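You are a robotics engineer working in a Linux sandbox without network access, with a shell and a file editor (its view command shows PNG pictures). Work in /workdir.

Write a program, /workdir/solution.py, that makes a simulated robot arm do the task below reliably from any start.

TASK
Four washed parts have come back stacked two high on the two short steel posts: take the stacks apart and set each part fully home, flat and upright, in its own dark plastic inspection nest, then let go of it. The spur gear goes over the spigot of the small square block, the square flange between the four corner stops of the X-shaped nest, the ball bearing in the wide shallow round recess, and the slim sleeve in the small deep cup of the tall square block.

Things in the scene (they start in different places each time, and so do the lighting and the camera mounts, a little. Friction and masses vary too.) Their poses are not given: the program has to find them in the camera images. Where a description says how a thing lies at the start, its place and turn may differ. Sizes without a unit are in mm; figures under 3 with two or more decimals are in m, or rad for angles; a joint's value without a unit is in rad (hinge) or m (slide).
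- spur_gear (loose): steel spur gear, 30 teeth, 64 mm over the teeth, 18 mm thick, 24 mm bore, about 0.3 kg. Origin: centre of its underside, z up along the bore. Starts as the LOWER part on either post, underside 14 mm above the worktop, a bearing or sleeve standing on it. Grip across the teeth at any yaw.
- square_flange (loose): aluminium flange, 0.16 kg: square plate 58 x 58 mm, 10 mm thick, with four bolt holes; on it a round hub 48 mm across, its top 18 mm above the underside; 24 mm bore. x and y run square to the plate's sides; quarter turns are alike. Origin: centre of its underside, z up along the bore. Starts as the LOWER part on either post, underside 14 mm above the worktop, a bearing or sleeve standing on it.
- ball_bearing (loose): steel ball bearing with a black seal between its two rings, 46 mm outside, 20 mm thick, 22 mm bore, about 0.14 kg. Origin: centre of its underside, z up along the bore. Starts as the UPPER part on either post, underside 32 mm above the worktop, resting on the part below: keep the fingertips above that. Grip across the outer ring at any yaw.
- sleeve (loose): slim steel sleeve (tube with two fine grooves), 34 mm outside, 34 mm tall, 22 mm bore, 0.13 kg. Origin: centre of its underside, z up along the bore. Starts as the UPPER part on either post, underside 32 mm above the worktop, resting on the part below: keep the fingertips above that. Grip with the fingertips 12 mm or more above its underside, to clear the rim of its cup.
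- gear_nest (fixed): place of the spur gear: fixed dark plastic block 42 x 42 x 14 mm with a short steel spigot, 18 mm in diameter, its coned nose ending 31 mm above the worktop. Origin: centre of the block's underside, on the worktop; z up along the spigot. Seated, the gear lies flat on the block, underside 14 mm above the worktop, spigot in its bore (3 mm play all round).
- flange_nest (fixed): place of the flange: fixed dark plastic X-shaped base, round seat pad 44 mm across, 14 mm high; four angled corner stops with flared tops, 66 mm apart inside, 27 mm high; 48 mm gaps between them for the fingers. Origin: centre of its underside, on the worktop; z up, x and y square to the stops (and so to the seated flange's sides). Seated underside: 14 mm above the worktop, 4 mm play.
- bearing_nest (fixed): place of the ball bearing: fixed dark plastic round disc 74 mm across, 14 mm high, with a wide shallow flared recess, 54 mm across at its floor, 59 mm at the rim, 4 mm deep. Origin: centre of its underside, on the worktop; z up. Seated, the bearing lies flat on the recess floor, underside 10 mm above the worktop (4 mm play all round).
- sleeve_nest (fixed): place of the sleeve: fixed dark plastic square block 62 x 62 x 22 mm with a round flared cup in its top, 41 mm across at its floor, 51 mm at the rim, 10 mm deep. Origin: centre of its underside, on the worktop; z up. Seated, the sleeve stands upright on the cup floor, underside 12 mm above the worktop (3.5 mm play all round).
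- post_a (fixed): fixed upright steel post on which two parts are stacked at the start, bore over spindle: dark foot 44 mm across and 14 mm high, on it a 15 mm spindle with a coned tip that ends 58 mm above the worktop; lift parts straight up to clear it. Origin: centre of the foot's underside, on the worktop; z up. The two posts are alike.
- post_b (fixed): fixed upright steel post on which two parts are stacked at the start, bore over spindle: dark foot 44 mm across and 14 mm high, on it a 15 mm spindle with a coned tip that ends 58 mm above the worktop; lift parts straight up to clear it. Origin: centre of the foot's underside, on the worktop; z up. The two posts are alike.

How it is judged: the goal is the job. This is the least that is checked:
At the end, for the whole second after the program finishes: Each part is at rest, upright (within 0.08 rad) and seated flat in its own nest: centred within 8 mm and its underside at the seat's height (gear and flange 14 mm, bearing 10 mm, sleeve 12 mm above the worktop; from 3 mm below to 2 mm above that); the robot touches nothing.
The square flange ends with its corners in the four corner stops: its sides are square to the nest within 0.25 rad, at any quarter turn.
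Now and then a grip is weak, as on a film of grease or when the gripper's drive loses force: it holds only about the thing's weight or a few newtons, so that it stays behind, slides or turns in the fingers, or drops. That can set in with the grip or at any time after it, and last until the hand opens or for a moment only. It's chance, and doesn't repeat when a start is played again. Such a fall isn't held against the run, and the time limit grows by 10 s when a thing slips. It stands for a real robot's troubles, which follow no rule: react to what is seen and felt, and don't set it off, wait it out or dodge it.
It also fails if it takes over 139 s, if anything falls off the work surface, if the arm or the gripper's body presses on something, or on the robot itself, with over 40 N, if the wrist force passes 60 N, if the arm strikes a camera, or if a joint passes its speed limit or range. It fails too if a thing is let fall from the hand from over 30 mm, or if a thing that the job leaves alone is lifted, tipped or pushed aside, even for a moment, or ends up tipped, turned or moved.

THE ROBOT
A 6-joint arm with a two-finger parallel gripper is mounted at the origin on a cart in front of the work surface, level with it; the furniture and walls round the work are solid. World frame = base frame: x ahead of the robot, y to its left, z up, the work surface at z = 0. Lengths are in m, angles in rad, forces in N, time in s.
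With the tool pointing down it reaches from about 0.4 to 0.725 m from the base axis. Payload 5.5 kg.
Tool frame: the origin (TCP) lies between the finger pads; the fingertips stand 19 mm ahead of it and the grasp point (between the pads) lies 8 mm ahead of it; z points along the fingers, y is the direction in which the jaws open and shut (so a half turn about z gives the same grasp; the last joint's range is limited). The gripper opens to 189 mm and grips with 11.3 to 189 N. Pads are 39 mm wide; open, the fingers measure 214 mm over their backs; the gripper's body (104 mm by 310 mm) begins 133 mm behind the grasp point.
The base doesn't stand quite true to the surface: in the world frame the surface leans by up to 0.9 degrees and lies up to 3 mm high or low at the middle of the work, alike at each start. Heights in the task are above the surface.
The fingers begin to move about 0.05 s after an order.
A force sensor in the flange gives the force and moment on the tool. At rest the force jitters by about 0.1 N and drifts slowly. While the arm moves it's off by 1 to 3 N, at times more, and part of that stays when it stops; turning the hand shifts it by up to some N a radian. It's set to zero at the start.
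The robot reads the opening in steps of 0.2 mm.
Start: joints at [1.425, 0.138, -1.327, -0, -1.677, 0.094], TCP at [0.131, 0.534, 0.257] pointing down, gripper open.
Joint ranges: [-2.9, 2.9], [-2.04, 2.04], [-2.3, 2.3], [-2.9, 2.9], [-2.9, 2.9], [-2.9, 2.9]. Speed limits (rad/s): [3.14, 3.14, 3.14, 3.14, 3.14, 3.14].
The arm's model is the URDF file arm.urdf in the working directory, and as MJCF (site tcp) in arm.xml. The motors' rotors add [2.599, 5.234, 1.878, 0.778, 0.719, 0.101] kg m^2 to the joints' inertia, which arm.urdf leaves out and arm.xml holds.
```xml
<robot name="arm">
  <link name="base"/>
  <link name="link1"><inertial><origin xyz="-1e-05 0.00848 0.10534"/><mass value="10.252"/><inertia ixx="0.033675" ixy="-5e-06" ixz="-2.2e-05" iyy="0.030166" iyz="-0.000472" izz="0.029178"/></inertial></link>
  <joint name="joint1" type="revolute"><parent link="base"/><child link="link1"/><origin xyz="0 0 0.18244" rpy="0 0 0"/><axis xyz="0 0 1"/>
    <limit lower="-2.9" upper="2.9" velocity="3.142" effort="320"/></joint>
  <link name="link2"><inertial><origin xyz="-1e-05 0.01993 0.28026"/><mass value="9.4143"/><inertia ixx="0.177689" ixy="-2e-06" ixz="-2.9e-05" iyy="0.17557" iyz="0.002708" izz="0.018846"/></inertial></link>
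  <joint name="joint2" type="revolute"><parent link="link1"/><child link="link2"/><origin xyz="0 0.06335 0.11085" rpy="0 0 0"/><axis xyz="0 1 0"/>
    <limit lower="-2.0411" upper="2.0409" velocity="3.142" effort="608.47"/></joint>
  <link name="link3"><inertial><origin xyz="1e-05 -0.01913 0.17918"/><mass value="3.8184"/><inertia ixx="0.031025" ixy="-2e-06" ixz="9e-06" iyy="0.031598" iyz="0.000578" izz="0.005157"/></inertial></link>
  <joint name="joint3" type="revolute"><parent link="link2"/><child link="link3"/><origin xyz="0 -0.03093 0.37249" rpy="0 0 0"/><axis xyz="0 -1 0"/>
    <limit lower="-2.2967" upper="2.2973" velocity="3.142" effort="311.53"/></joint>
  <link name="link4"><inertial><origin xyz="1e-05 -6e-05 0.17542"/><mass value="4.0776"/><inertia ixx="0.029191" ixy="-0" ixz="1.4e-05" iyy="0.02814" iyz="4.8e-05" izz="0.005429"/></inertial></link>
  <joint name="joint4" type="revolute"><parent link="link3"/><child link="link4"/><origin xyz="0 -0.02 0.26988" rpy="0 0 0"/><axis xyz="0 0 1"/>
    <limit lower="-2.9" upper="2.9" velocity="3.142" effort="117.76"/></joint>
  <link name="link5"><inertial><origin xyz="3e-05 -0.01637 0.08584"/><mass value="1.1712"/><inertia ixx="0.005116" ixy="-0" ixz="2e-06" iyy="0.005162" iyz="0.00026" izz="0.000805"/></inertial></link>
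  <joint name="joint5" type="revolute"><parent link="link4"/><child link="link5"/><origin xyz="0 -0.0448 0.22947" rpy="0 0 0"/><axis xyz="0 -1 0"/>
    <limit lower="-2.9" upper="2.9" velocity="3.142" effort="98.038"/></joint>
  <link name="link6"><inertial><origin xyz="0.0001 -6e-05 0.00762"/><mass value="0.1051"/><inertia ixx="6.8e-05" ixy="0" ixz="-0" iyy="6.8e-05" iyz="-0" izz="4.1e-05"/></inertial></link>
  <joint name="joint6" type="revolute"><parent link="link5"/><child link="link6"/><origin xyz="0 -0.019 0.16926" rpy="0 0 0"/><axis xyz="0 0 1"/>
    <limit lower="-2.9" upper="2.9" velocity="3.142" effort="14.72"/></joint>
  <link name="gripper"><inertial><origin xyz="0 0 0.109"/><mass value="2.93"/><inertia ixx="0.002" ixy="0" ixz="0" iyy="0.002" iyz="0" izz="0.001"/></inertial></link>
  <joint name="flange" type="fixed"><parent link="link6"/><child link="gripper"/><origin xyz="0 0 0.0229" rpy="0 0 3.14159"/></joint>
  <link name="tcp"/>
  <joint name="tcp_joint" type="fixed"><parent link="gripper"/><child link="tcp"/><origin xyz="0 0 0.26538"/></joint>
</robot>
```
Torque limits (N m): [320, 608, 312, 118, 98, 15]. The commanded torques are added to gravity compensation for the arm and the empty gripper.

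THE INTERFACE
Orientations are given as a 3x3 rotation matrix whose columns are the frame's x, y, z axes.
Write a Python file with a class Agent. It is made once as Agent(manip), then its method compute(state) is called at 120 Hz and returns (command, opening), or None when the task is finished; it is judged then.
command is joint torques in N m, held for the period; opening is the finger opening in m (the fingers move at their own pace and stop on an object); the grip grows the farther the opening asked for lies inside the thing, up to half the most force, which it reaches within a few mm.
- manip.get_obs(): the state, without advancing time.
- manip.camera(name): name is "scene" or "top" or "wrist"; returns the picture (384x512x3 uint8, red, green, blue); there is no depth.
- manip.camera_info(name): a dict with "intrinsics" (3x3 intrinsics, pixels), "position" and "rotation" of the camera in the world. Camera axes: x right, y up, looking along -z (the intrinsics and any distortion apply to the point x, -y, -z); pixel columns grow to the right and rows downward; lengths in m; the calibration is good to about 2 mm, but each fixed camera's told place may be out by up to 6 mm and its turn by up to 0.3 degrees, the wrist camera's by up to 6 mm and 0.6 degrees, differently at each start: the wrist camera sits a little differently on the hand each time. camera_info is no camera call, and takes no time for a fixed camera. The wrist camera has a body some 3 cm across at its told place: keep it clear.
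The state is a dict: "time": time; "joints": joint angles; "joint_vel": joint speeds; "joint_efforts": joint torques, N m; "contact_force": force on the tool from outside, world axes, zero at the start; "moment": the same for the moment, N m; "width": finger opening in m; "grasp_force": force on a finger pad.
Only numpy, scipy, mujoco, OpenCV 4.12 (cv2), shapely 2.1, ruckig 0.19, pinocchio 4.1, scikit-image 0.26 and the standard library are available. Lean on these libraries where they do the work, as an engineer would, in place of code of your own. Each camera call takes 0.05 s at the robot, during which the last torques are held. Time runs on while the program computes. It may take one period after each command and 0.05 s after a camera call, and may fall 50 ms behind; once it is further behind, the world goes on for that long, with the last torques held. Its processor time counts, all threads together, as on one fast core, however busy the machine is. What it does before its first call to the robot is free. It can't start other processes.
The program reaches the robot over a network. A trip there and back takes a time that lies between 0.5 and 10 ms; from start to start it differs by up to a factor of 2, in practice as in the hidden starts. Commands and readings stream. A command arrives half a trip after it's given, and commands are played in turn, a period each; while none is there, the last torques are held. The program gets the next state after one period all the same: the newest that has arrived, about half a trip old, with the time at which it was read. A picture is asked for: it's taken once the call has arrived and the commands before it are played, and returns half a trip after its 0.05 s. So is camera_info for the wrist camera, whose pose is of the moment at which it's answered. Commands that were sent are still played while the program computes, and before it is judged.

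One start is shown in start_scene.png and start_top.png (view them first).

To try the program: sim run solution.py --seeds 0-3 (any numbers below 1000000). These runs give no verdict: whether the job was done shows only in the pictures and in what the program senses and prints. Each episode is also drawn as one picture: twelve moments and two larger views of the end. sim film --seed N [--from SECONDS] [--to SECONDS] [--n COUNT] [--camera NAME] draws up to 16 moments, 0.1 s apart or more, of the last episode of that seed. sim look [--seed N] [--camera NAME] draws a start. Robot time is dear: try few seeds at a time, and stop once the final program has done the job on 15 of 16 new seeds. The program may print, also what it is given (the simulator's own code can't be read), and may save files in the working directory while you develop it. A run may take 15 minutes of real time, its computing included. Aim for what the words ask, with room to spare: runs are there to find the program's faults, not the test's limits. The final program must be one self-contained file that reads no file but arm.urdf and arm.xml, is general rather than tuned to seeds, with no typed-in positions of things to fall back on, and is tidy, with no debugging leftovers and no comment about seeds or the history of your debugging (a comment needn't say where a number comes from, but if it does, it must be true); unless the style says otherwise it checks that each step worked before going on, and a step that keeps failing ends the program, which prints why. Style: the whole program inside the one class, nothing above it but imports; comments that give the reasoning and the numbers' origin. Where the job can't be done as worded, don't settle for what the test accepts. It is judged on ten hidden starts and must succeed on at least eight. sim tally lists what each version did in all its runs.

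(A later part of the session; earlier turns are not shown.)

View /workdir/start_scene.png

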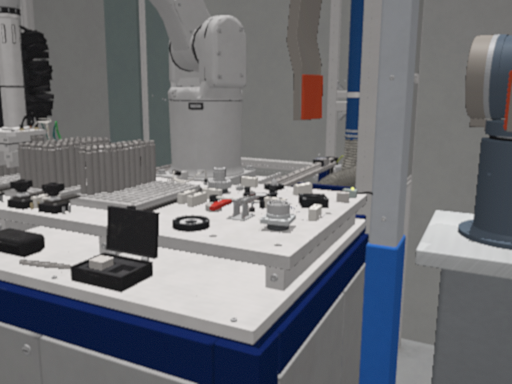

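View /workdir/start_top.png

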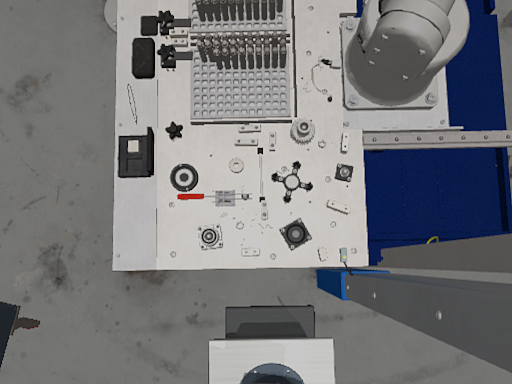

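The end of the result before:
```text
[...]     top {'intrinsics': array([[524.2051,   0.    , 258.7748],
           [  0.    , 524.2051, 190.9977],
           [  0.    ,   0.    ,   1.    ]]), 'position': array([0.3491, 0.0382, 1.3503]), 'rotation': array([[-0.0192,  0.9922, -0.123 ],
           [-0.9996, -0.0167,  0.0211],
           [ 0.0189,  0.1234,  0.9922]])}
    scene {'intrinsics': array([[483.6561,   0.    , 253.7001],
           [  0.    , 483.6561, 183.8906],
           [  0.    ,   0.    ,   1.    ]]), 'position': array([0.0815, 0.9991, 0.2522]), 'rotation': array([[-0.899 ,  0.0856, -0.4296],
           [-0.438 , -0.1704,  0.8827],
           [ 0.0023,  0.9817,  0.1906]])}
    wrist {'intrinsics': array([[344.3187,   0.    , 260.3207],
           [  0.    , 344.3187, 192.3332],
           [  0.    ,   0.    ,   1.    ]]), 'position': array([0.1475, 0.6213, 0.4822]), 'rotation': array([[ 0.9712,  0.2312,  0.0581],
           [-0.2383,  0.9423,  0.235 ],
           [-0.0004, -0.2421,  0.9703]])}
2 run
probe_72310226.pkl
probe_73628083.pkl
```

```bash
cd /workdir; cat > t1.py <<'E'
import numpy as np,cv2,pickle,glob,mujoco
np.set_printoptions(precision=4,suppress=True)
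o=pickle.load(open(sorted(glob.glob('d/probe*'))[0],'rb'))
m=mujoco.MjModel.from_xml_path('arm.xml');d=mujoco.MjData(m);d.qpos[:]=o['st']['joints'];mujoco.mj_forward(m,d)
R=d.site_xmat[0].reshape(3,3);p=d.site_xpos[0];print(p,R)
i=o['wrist'][1];print(R.T@(i['position']-p),R.T@i['rotation'])
def proj(i,P):
    c=(P-i['position'])@i['rotation']*[1,-1,-1];u=c@i['intrinsics'].T;return u[...,:2]/u[...,2:]
im,i=o['top']
X,Y=np.meshgrid(np.arange(1.1,0.1,-.001),np.arange(.6,-.6,-.001),indexing='ij')
u=proj(i,np.stack([X,Y,0*X],-1)).astype(np.float32)
r=cv2.remap(im[...,::-1].copy(),u[...,0],u[...,1],cv2.INTER_CUBIC)
for x in np.arange(.2,1.1,.1):
    cv2.line(r,(0,int((1.1-x)*1000)),(1200,int((1.1-x)*1000)),(0,200,0));cv2.putText(r,'%.1f'%x,(0,int((1.1-x)*1000)),0,.6,(0,0,255))
for y in np.arange(-.5,.6,.1):
    cv2.line(r,(int((.6-y)*1000),0),(int((.6-y)*1000),1000),(0,200,0));cv2.putText(r,'%.1f'%y,(int((.6-y)*1000),20),0,.6,(0,0,255))
cv2.imwrite('m.png',r)
cv2.imwrite('m2.png',cv2.resize(o['scene'][0][...,::-1],None,fx=3,fy=3,interpolation=cv2.INTER_CUBIC))
E
python3 t1.py
```

View /workdir/m.png

View /workdir/m2.png

```text
[0.1305 0.5341 0.257 ] [[ 0.2375  0.9714 -0.0002]
 [ 0.9714 -0.2375 -0.0009]
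 [-0.0009 -0.     -1.    ]]
[ 0.0885 -0.0042 -0.2253] [[-0.0009  0.9705  0.2412]
 [ 1.      0.0008  0.0006]
 [ 0.0004  0.2412 -0.9705]]
```

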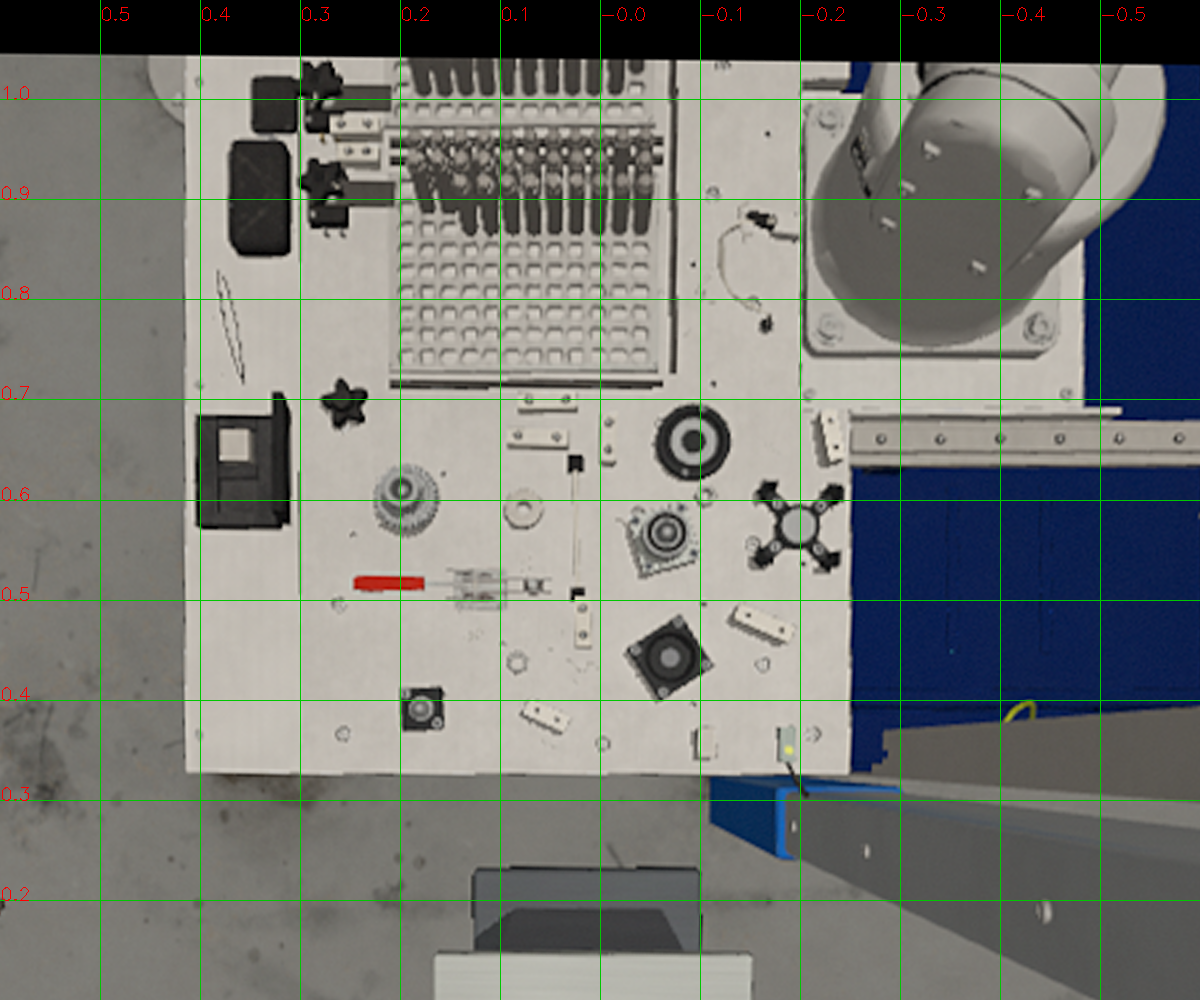

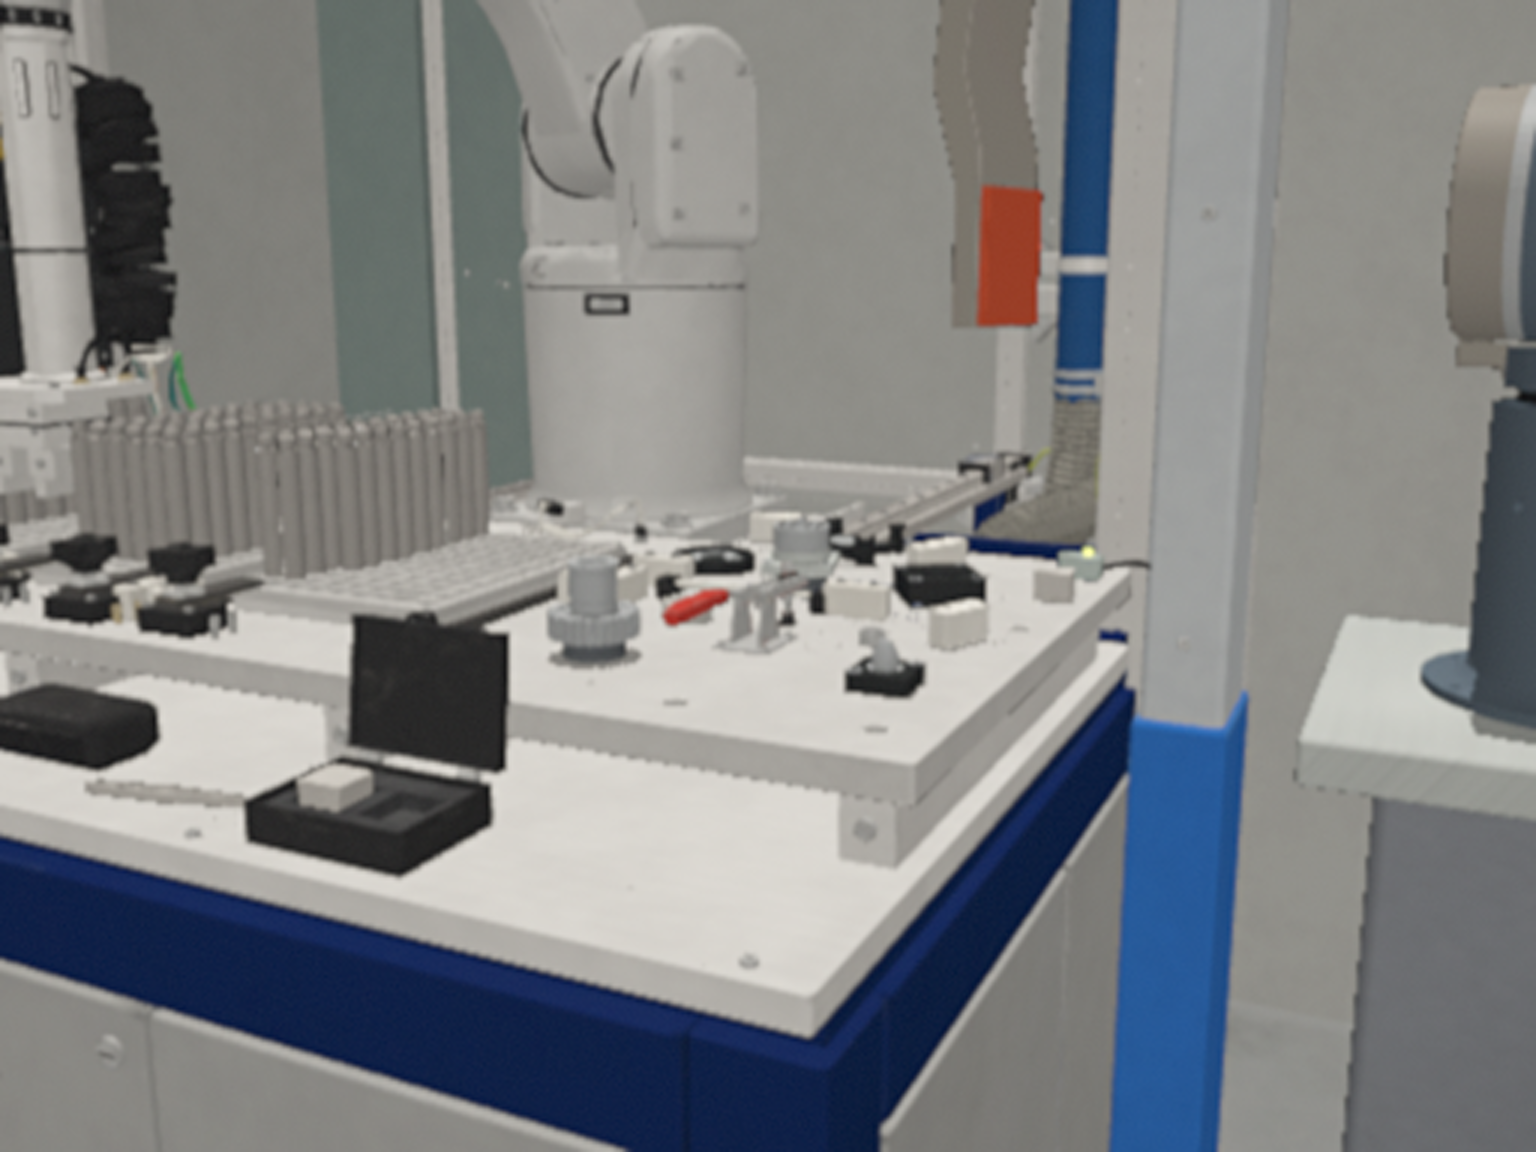

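```bash
cd /workdir; for s in $(seq 4 23); do sim look --seed $s --camera top >/dev/null; done; cat > t2.py <<'E'
import numpy as np,cv2,pickle,glob
np.set_printoptions(precision=4,suppress=True)
im=[cv2.imread(f'pics/look_{i}.png') for i in range(7,27)]
c=[cv2.resize(i[90:290,140:390],None,fx=1.6,fy=1.6,interpolation=cv2.INTER_CUBIC) for i in im]
cv2.imwrite('m.png',np.vstack([np.hstack(c[k:k+4]) for k in range(0,20,4)]))
o=pickle.load(open(sorted(glob.glob('d/probe*'))[0],'rb'))
def ray(i,u):
    return i['rotation']@(np.linalg.solve(i['intrinsics'],[*u,1])*[1,-1,-1])
t=o['top'][1];s=o['scene'][1]
for P,u in [((.311,-.177,0),(1133,717)),((.243,-.177,0),(1230,728))]:
    a=np.array(P)-t['position'];b=ray(s,np.array(u)/3)
    l=np.linalg.lstsq(np.c_[a,-b],s['position']-t['position'],rcond=None)[0]
    print(t['position']+l[0]*a,s['position']+l[1]*b)
for P,u in [((.517,.245,0),(668,613)),((.517,.178,0),(726,598)),((.515,.05,0),(806,578)),((.385,.055,0),(958,606)),((.475,.018,0),(858,584))]:
    a=np.array(P)-t['position'];b=ray(s,np.array(u)/3)
    l=np.linalg.lstsq(np.c_[a,-b],s['position']-t['position'],rcond=None)[0]
    print(t['position']+l[0]*a,s['position']+l[1]*b)
E
python3 t2.py
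```

View /workdir/m.png

```text
[ 0.3077 -0.1956 -0.1168] [ 0.3132 -0.1944 -0.1171]
[ 0.2339 -0.1954 -0.1157] [ 0.2346 -0.1953 -0.1158]
[0.5116 0.2383 0.0435] [0.5148 0.24   0.0441]
[0.5119 0.1738 0.0409] [0.5093 0.1725 0.0405]
[0.5112 0.0497 0.0308] [0.5076 0.0482 0.0304]
[0.3844 0.0547 0.0232] [0.3883 0.0559 0.0233]
[0.4729 0.0183 0.0229] [0.4777 0.0202 0.0233]
```

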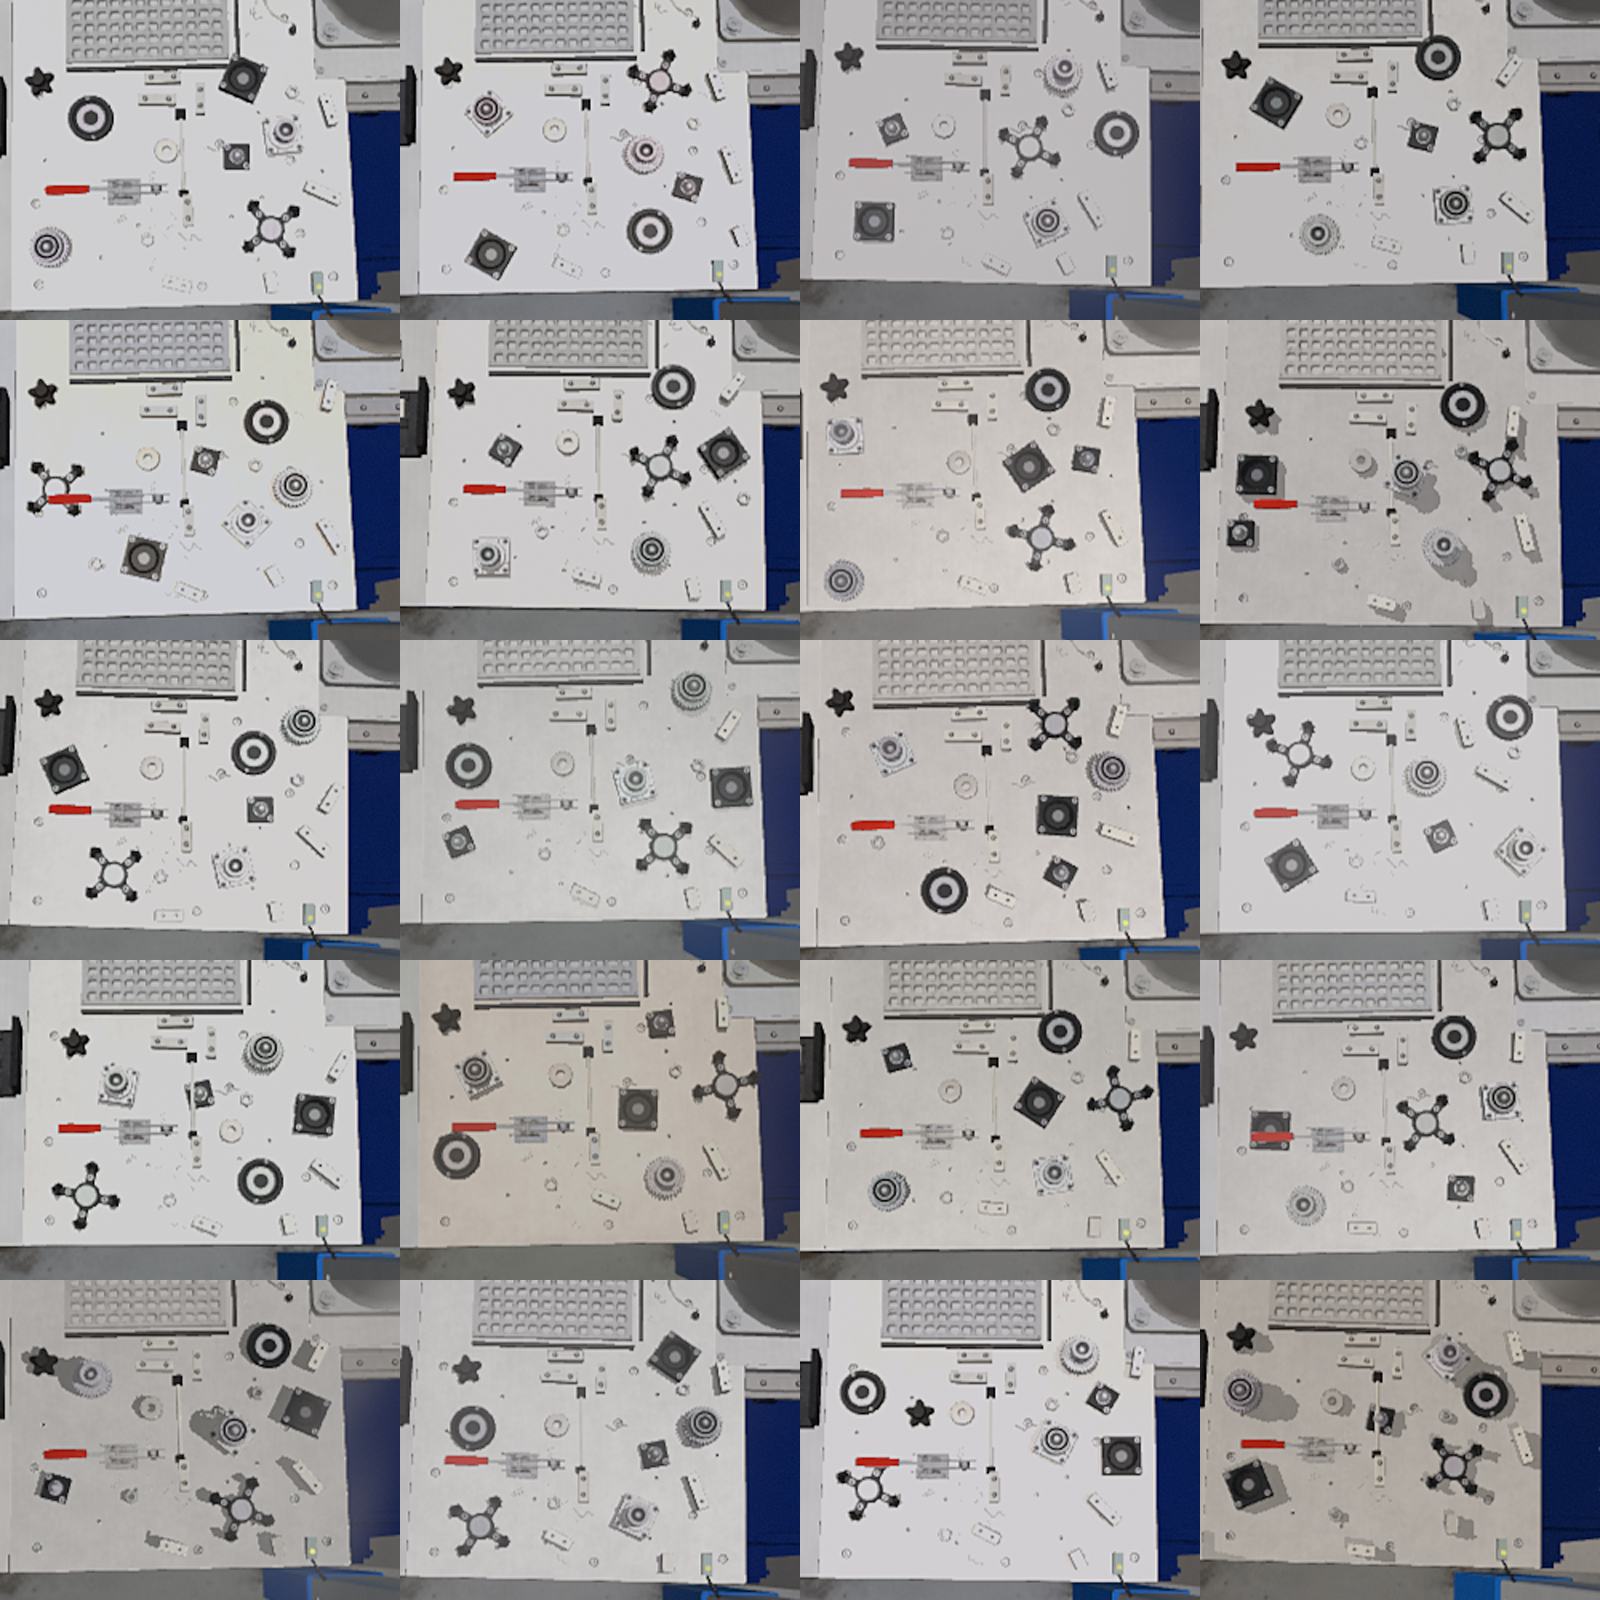

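```bash
cd /workdir; cat > survey.py <<'E'
import numpy as np, cv2, pickle, mujoco
from scipy.spatial.transform import Rotation
class Agent:
    def __init__(s,m):
        s.m=m; s.model=mujoco.MjModel.from_xml_path('arm.xml'); s.model.opt.gravity[:]=0; s.d=mujoco.MjData(s.model)
        s.job=s.run(); s.q=None; s.I=np.zeros(6); s.w=.189; s.log=[]; s.traj=None
    def fk(s,q):
        s.d.qpos[:]=q; mujoco.mj_kinematics(s.model,s.d); return s.d.site_xpos[0].copy(), s.d.site_xmat[0].reshape(3,3).copy()
    def ik(s,p,yaw,q):
        c,n=np.cos(yaw),np.sin(yaw);R=np.array([[c,n,0],[n,-c,0],[0,0,-1]]);q=q.copy();J=np.zeros((6,6))
        for _ in range(30):
            a,B=s.fk(q); e=np.r_[p-a,Rotation.from_matrix(R@B.T).as_rotvec()]
            if abs(e).max()<1e-7:break
            mujoco.mj_comPos(s.model,s.d);mujoco.mj_jacSite(s.model,s.d,J[:3],J[3:],0)
            dq=np.linalg.solve(J,e);q+=dq*min(1,.3/abs(dq).max())
        return q
    def go(s,p,yaw,T):
        g=s.q.copy();g[0]=np.arctan2(p[1],p[0]);g[5]=g[0]-yaw
        q1=s.ik(np.array(p),yaw,g);s.traj=(s.t,T,s.q.copy(),q1);t=s.t
        while s.t<t+T+.6: yield
    def run(s):
        o={'top':(s.m.camera('top'),s.m.camera_info('top')),'w':[]}
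        yield
        o['scene']=(s.m.camera('scene'),s.m.camera_info('scene'))
        yield
        for p,y,T in [((.5,.2,.13),1.5,2),((.55,.15,.11),0,1.5),((.55,-.05,.11),0,1.2),((.55,-.05,.11),-1.5,1.5),((.55,0,.2),-2.6,1.5),((.55,0,.11),-2.6,1.5)]:
            yield from s.go(p,y,T)
            o['w'].append((s.m.camera('wrist'),s.m.camera_info('wrist'),s.fk(s.st['joints']),s.st))
            yield
        s.w=.05;t=s.t
        while s.t<t+2: yield
        o['w'].append((s.m.camera('wrist'),s.m.camera_info('wrist'),s.fk(s.st['joints']),s.st))
        o['log']=s.log
        import glob
        pickle.dump(o,open('/workdir/d/sv_%d.pkl'%(int(o['top'][0].sum())),'wb'))
    def compute(s,st):
        s.st=st;s.t=st['time']
        if s.q is None:s.q=st['joints'].copy()
        try: next(s.job)
        except StopIteration: return None
        v=a=np.zeros(6)
        if s.traj:
            t0,T,q0,q1=s.traj;u=np.clip((s.t-t0)/T,0,1);D=q1-q0
            s.q=q0+D*(10*u**3-15*u**4+6*u**5);v=D*30*u*u*(1-u)**2/T
            u=np.clip((s.t+.012-t0)/T,0,1);a=D*(60*u-180*u*u+120*u**3)/T/T
        e=s.q-st['joints'];s.I+=e/120
        s.d.qpos[:]=st['joints'];s.d.qvel[:]=v;s.d.qacc[:]=a+500*e+38*(v-st['joint_vel'])+2000*s.I
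        mujoco.mj_inverse(s.model,s.d);tau=s.d.qfrc_inverse.copy()
        s.log.append(np.r_[s.t,e,v,tau,st['joint_vel'],st['contact_force'],st['width'],s.fk(s.q)[0]-s.fk(st['joints'])[0],st['joints'],a])
        return tau,s.w
E
sim run survey.py --seeds 8; ls d; python3 -c "import matplotlib"
```

```text
seed 8: ran (16.62 s)
  peaks (forces smoothed over 0.04 s; joint_speed as a share of its limit): {'wrist_N': 2.92, 'joint_speed': 0.6}
seed 8 drawn, picture: /workdir/pics/film_3_8.png
1 run
probe_72310226.pkl
probe_73628083.pkl
sv_76032791.pkl
Traceback (most recent call last):
  File "<string>", line 1, in <module>
    import matplotlib
ModuleNotFoundError: No module named 'matplotlib'
```

```bash
cd /workdir; cat > t3.py <<'E'
import numpy as np,cv2,pickle,glob
np.set_printoptions(precision=2,suppress=True,linewidth=200)
o=pickle.load(open(glob.glob('d/sv*')[0],'rb'))
L=np.array(o['log'])
for r in L[:900:15]:print('%.2f'%r[0],r[1:7]*1e3,r[13:19],r[25:28],r[29:32]*1e3)
print(L[-240::12,28])
print(np.diff(L[:30,0])*1e3, L[-100:,19:25].std(0)*1e3,L[-100:,32:38].std(0)*1e3)
for im,i,(p,R),st in o['w']: print(R.T@(i['position']-p)*1e3,(R.T@i['rotation']).ravel()*1e3)
c=[cv2.resize(w[0][...,::-1],None,fx=1.5,fy=1.5,interpolation=cv2.INTER_CUBIC) for w in o['w']]
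cv2.imwrite('m.png',np.vstack([np.hstack(c[0:2]),np.hstack(c[2:4]),np.hstack([c[4],c[6]])]))
E
python3 t3.py
```

View /workdir/m.png

View /workdir/pics/film_3_8.png

```text
0.00 [0. 0. 0. 0. 0. 0.] [ 0.05 -0.1   0.02  0.   -0.   -0.  ] [0. 0. 0.] [0. 0. 0.]
0.23 [-1.39 -0.03 -0.41  0.    0.38 -1.63] [-15.33   1.92  -3.37  -1.49   0.46  -0.35] [ 0.1   0.01 -0.  ] [ 0.74 -0.17 -0.19]
0.35 [ -3.46  -0.31  -3.72  -0.03   3.42 -10.16] [-19.2    7.39 -16.37  -1.5    2.77  -0.96] [-2.05  0.26  0.05] [ 1.87 -0.41 -1.68]
0.47 [-2.44 -1.   -9.37 -0.03  8.09 -9.58] [-20.17   8.79 -28.14  -1.27   4.43  -1.  ] [-1.68  1.83  2.06] [ 1.29 -0.46 -4.11]
0.60 [-1.6  -2.24 -7.74 -0.04  6.24 -6.6 ] [-21.34  -2.98 -26.57  -1.59   4.07  -1.07] [-2.56  1.98 -0.44] [ 0.79 -0.54 -2.62]
0.72 [-1.22 -3.98 -5.64 -0.04  4.16 -4.75] [-21.33 -19.37 -26.4   -1.79   3.98  -1.14] [-1.39  2.87  0.14] [ 0.55 -0.53 -0.62]
0.85 [-1.   -5.14 -4.5  -0.05  3.05 -3.72] [-20.64 -26.81 -26.79  -1.76   3.93  -1.17] [ 0.65  2.76 -1.55] [ 0.42 -0.47  0.57]
0.97 [-0.73 -3.11 -2.52 -0.05  1.87 -2.95] [-18.93 -24.88 -26.74  -1.57   3.86  -1.17] [ 0.77  1.83 -0.22] [ 0.34 -0.26  0.45]
1.10 [-0.48 -1.46 -1.11 -0.05  1.07 -2.11] [-16.7  -25.26 -26.43  -1.34   3.78  -1.14] [1.38 2.64 0.22] [ 0.29 -0.09  0.24]
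1.23 [-0.29 -0.59 -0.33 -0.05  0.59 -1.14] [-14.25 -25.27 -25.98  -1.12   3.73  -1.08] [ 2.91  0.86 -0.45] [0.24 0.   0.16]
1.35 [-0.12 -0.21  0.07 -0.06  0.27 -0.11] [-11.8  -25.54 -25.32  -0.91   3.67  -0.99] [ 5.88 -0.    0.82] [0.19 0.06 0.15]
1.48 [ 0.1  -0.    0.33 -0.06  0.04  0.94] [ -9.51 -25.51 -24.27  -0.69   3.71  -0.88] [ 2.9  -3.07 -0.26] [0.14 0.14 0.17]
1.60 [ 0.32  0.1   0.49 -0.06 -0.16  1.9 ] [ -7.54 -25.37 -23.59  -0.52   3.7   -0.77] [ 3.26 -1.84  0.09] [0.07 0.22 0.19]
1.73 [ 0.52  0.15  0.58 -0.07 -0.34  2.66] [ -6.31 -24.89 -22.98  -0.45   3.67  -0.67] [ 1.78 -2.08 -0.3 ] [0.01 0.29 0.21]
1.85 [ 0.66  0.16  0.61 -0.08 -0.45  3.11] [ -6.09 -24.55 -22.52  -0.48   3.68  -0.6 ] [ 1.51 -1.55 -0.53] [-0.04  0.34  0.22]
1.98 [ 0.71  0.16  0.6  -0.09 -0.48  3.16] [ -7.41 -24.34 -22.61  -0.61   3.65  -0.58] [ 2.11 -0.82 -0.2 ] [-0.06  0.35  0.22]
2.10 [ 0.69  0.15  0.52 -0.1  -0.45  2.75] [-10.37 -23.9  -23.1   -0.97   3.73  -0.61] [ 1.35  0.09 -0.15] [-0.07  0.32  0.18]
2.23 [ 0.68  0.16  0.52 -0.1  -0.45  2.74] [ -9.69 -23.86 -22.68  -0.93   3.63  -0.54] [ 1.34 -0.02  0.3 ] [-0.07  0.32  0.18]
2.35 [ 0.68  0.16  0.52 -0.11 -0.45  2.74] [ -8.87 -23.5  -22.27  -0.86   3.58  -0.47] [1.35 0.37 0.08] [-0.07  0.32  0.18]
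2.48 [ 0.68  0.16  0.52 -0.1  -0.45  2.74] [ -7.93 -23.71 -21.7   -0.83   3.54  -0.4 ] [1.62 0.34 0.28] [-0.07  0.32  0.18]
2.60 [ 0.68  0.16  0.52 -0.11 -0.45  2.74] [ -7.21 -23.45 -21.39  -0.77   3.47  -0.33] [1.25 0.37 0.16] [-0.07  0.32  0.18]
2.77 [ 0.68  0.16  0.52 -0.1  -0.45  2.74] [ -6.3  -23.17 -20.91  -0.74   3.44  -0.23] [ 1.59 -0.09  0.19] [-0.07  0.32  0.18]
2.90 [ 0.07  0.63  0.84 -0.1  -0.3   9.69] [-11.26 -16.18 -19.58  -1.19   3.81   1.02] [0.86 0.16 0.06] [0.19 0.09 0.08]
3.02 [-1.1   3.46  2.77 -0.11 -0.17 17.81] [-13.25   6.49 -16.52  -1.31   3.98   1.38] [-0.32  0.24  0.31] [ 0.99 -0.22 -0.48]
3.15 [-0.54  8.64  7.07 -0.1  -2.37 14.38] [-13.02  31.85  -6.51  -1.32   3.86   1.51] [-0.05  1.9   1.76] [ 1.26  0.26 -1.16]
3.27 [-0.22  8.34 13.85 -0.11 -4.97 10.61] [-12.83  26.29  20.    -2.11   3.91   1.6 ] [-0.69  2.29 -0.2 ] [3.46 1.49 2.32]
3.40 [-0.1   6.42 16.88 -0.11 -6.13  7.8 ] [-12.67  25.51  27.19  -2.34   3.82   1.58] [-2.9   2.26 -0.04] [4.78 2.11 4.81]
3.52 [-0.02  3.49 10.05 -0.11 -3.77  5.14] [-12.03  25.19  23.9   -2.21   3.72   1.45] [-3.28  5.49 -1.08] [2.87 1.21 3.03]
3.65 [ 0.03  1.61  4.68 -0.1  -1.76  2.23] [-11.28  24.41  23.7   -2.19   3.7    1.23] [-2.46  5.53  1.48] [1.35 0.54 1.41]
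3.77 [ 0.1   0.65  1.94 -0.1  -0.71 -0.79] [-10.46  23.25  23.78  -2.11   3.7    0.96] [-3.12  6.39  1.16] [0.57 0.24 0.59]
3.90 [ 0.15  0.22  0.72 -0.1  -0.27 -3.61] [-9.85 22.95 23.55 -2.05  3.65  0.69] [-2.02  8.47 -0.41] [0.21 0.12 0.24]
4.03 [ 0.19  0.01  0.16 -0.09 -0.11 -5.74] [-9.57 22.44 23.41 -2.04  3.62  0.5 ] [-3.25  9.92  0.16] [0.02 0.08 0.08]
4.15 [ 0.21 -0.11 -0.08 -0.1  -0.01 -6.65] [-9.81 23.11 23.22 -2.1   3.67  0.44] [-3.26  9.75 -0.22] [-0.04  0.06  0.03]
4.28 [ 0.17 -0.13 -0.17 -0.1  -0.01 -6.09] [-10.85  24.3   23.23  -2.2    3.7    0.53] [-3.07 10.83 -0.21] [-0.08  0.02 -0.  ]
4.40 [ 0.17 -0.14 -0.17 -0.1  -0.01 -6.09] [-10.62  23.91  23.2   -2.24   3.67   0.38] [-3.19 10.6  -0.21] [-0.07  0.02  0.  ]
4.53 [ 0.17 -0.13 -0.17 -0.11 -0.01 -6.09] [-10.45  24.04  23.05  -2.2    3.71   0.22] [-3.2  10.6  -0.16] [-0.08  0.02 -0.  ]
4.65 [ 0.17 -0.14 -0.17 -0.1  -0.01 -6.09] [-10.16  23.63  22.89  -2.24   3.64   0.06] [-3.4  10.65  0.09] [-0.08  0.03  0.  ]
4.78 [ 0.17 -0.14 -0.17 -0.1  -0.01 -6.09] [-9.89 23.17 22.92 -2.24  3.64 -0.09] [-3.16 10.86 -0.14] [-0.07  0.02  0.  ]
4.95 [ 0.16 -0.14 -0.17 -0.11 -0.01 -6.1 ] [-11.73  22.53  22.66  -2.45   3.61  -0.29] [-3.27 10.71 -0.23] [-0.07  0.02  0.  ]
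5.08 [-0.27 -0.78 -0.91 -0.13  0.08 -9.94] [-18.33  15.83  19.7   -3.16   3.23  -0.89] [-3.96 12.52 -0.09] [-0.24 -0.31  0.01]
5.20 [-0.62 -3.74 -4.28 -0.14  0.48 -9.57] [-20.71  -4.91  11.62  -3.41   2.37  -0.94] [-3.49 12.95  0.39] [-1.25 -0.87  0.03]
5.33 [ -0.96  -9.09 -10.9   -0.14   1.28  -6.51] [-19.94 -31.71  -5.91  -3.17   0.8   -0.96] [-3.52 12.92 -1.23] [-3.45 -1.64 -0.2 ]
5.45 [ -0.84  -9.56 -18.77  -0.11   2.38  -4.28] [-16.74 -25.89 -29.68  -2.1   -0.35  -0.95] [-0.01 11.83  1.02] [-7.18 -2.18 -3.84]
5.58 [ -0.58  -5.91 -13.98  -0.09   3.68  -2.63] [-12.81 -24.78 -25.16  -1.87   1.52  -0.88] [-3.08  8.88  0.26] [-4.81 -1.13 -3.56]
5.70 [-0.36 -2.83 -7.25 -0.08  4.88 -1.06] [ -8.74 -23.85 -23.77  -1.46   3.35  -0.77] [-3.08  8.42 -1.63] [-1.22 -0.35 -1.98]
5.83 [-0.08 -1.2  -3.29 -0.07  5.54  0.5 ] [ -6.06 -23.77 -23.08  -1.27   4.3   -0.66] [-2.27  9.24  0.18] [ 0.95 -0.04 -0.95]
5.95 [ 0.3  -0.37 -1.16 -0.08  2.85  1.77] [ -5.3  -23.41 -22.83  -1.24   3.82  -0.58] [-2.28  8.27  0.69] [ 0.75  0.14 -0.36]
6.08 [ 0.62 -0.01 -0.24 -0.09  1.07  2.47] [ -7.95 -23.47 -23.16  -1.52   3.75  -0.59] [-3.06  8.58 -0.28] [ 0.39  0.3  -0.11]
6.20 [ 0.69  0.09  0.06 -0.11  0.34  2.49] [-10.19 -23.98 -23.31  -1.79   3.69  -0.58] [-2.51 10.    0.1 ] [ 0.21  0.33 -0.01]
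6.33 [ 0.69  0.09  0.07 -0.1   0.09  2.48] [ -9.31 -23.77 -23.36  -1.69   3.72  -0.53] [-2.62 10.13  0.32] [ 0.1   0.33 -0.01]
6.45 [ 0.69  0.08  0.07 -0.1  -0.01  2.48] [ -8.14 -24.06 -23.13  -1.63   3.74  -0.46] [-2.79 10.04  0.1 ] [ 0.06  0.33 -0.  ]
6.58 [ 0.69  0.08  0.07 -0.1  -0.03  2.49] [ -7.36 -23.77 -23.16  -1.57   3.76  -0.4 ] [-2.6   9.77 -0.16] [ 0.05  0.33 -0.  ]
6.70 [ 0.69  0.08  0.07 -0.1  -0.02  2.48] [ -6.45 -23.53 -23.26  -1.52   3.75  -0.33] [-2.55  9.76 -0.26] [ 0.05  0.33 -0.  ]
6.88 [ 0.69  0.09  0.07 -0.1  -0.02  4.84] [ -5.49 -23.32 -23.14  -1.43   3.77   0.39] [-2.63  9.9  -0.01] [ 0.05  0.33 -0.  ]
7.01 [ 0.69  0.08  0.07 -0.1  -0.02 17.93] [ -4.64 -23.23 -23.08  -1.36   3.77   1.37] [-2.59 10.78  0.3 ] [ 0.05  0.33 -0.01]
7.13 [ 0.69  0.09  0.07 -0.1  -0.03 16.68] [ -3.9  -23.04 -23.08  -1.31   3.77   1.53] [-2.41 11.3   0.75] [ 0.05  0.33 -0.01]
7.26 [ 0.69  0.09  0.07 -0.1  -0.02 12.5 ] [ -2.77 -22.95 -23.03  -1.19   3.77   1.65] [-2.22 11.86 -1.73] [ 0.05  0.33 -0.01]
7.38 [ 0.69  0.09  0.07 -0.1  -0.03  9.31] [ -2.13 -22.69 -23.09  -1.17   3.77   1.67] [-1.34 13.1  -1.36] [ 0.05  0.33 -0.01]
7.51 [ 0.69  0.09  0.07 -0.1  -0.02  6.53] [ -1.15 -22.71 -23.02  -1.09   3.78   1.57] [ 1.3  14.88  1.76] [ 0.05  0.33 -0.01]
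7.63 [ 0.69  0.09  0.07 -0.1  -0.03  3.5 ] [ -0.17 -22.56 -22.89  -1.05   3.81   1.37] [ 1.89 16.17 -1.07] [ 0.05  0.33 -0.01]
[0.19 0.18 0.16 0.13 0.1  0.07 0.05 0.05 0.05 0.05 0.05 0.05 0.05 0.05 0.05 0.05 0.05 0.05 0.05 0.05]
[58.3 58.4  8.3  8.3  8.4  8.3  8.3  8.4  8.3  8.3  8.4  8.3  8.3  8.4  8.3  8.3  8.4  8.3  8.3  8.4  8.3  8.3  8.4  8.3  8.3  8.4  8.3  8.3  8.4] [0.37 0.36 0.41 0.39 0.37 0.37] [0. 0. 0. 0. 0. 0.]
[  88.48   -4.24 -225.26] [  -0.88  970.48  241.17 1000.      0.76    0.58    0.38  241.17 -970.48]
[  88.48   -4.24 -225.26] [  -0.88  970.48  241.16 1000.      0.76    0.58    0.38  241.16 -970.48]
[  88.48   -4.24 -225.26] [  -0.88  970.48  241.17 1000.      0.76    0.59    0.38  241.17 -970.48]
[  88.48   -4.24 -225.26] [  -0.88  970.48  241.17 1000.      0.76    0.58    0.38  241.17 -970.48]
[  88.48   -4.24 -225.26] [  -0.88  970.48  241.17 1000.      0.76    0.58    0.38  241.17 -970.48]
[  88.48   -4.24 -225.26] [  -0.88  970.48  241.17 1000.      0.77    0.59    0.38  241.17 -970.48]
[  88.48   -4.24 -225.26] [  -0.88  970.48  241.17 1000.      0.76    0.58    0.38  241.17 -970.48]
```

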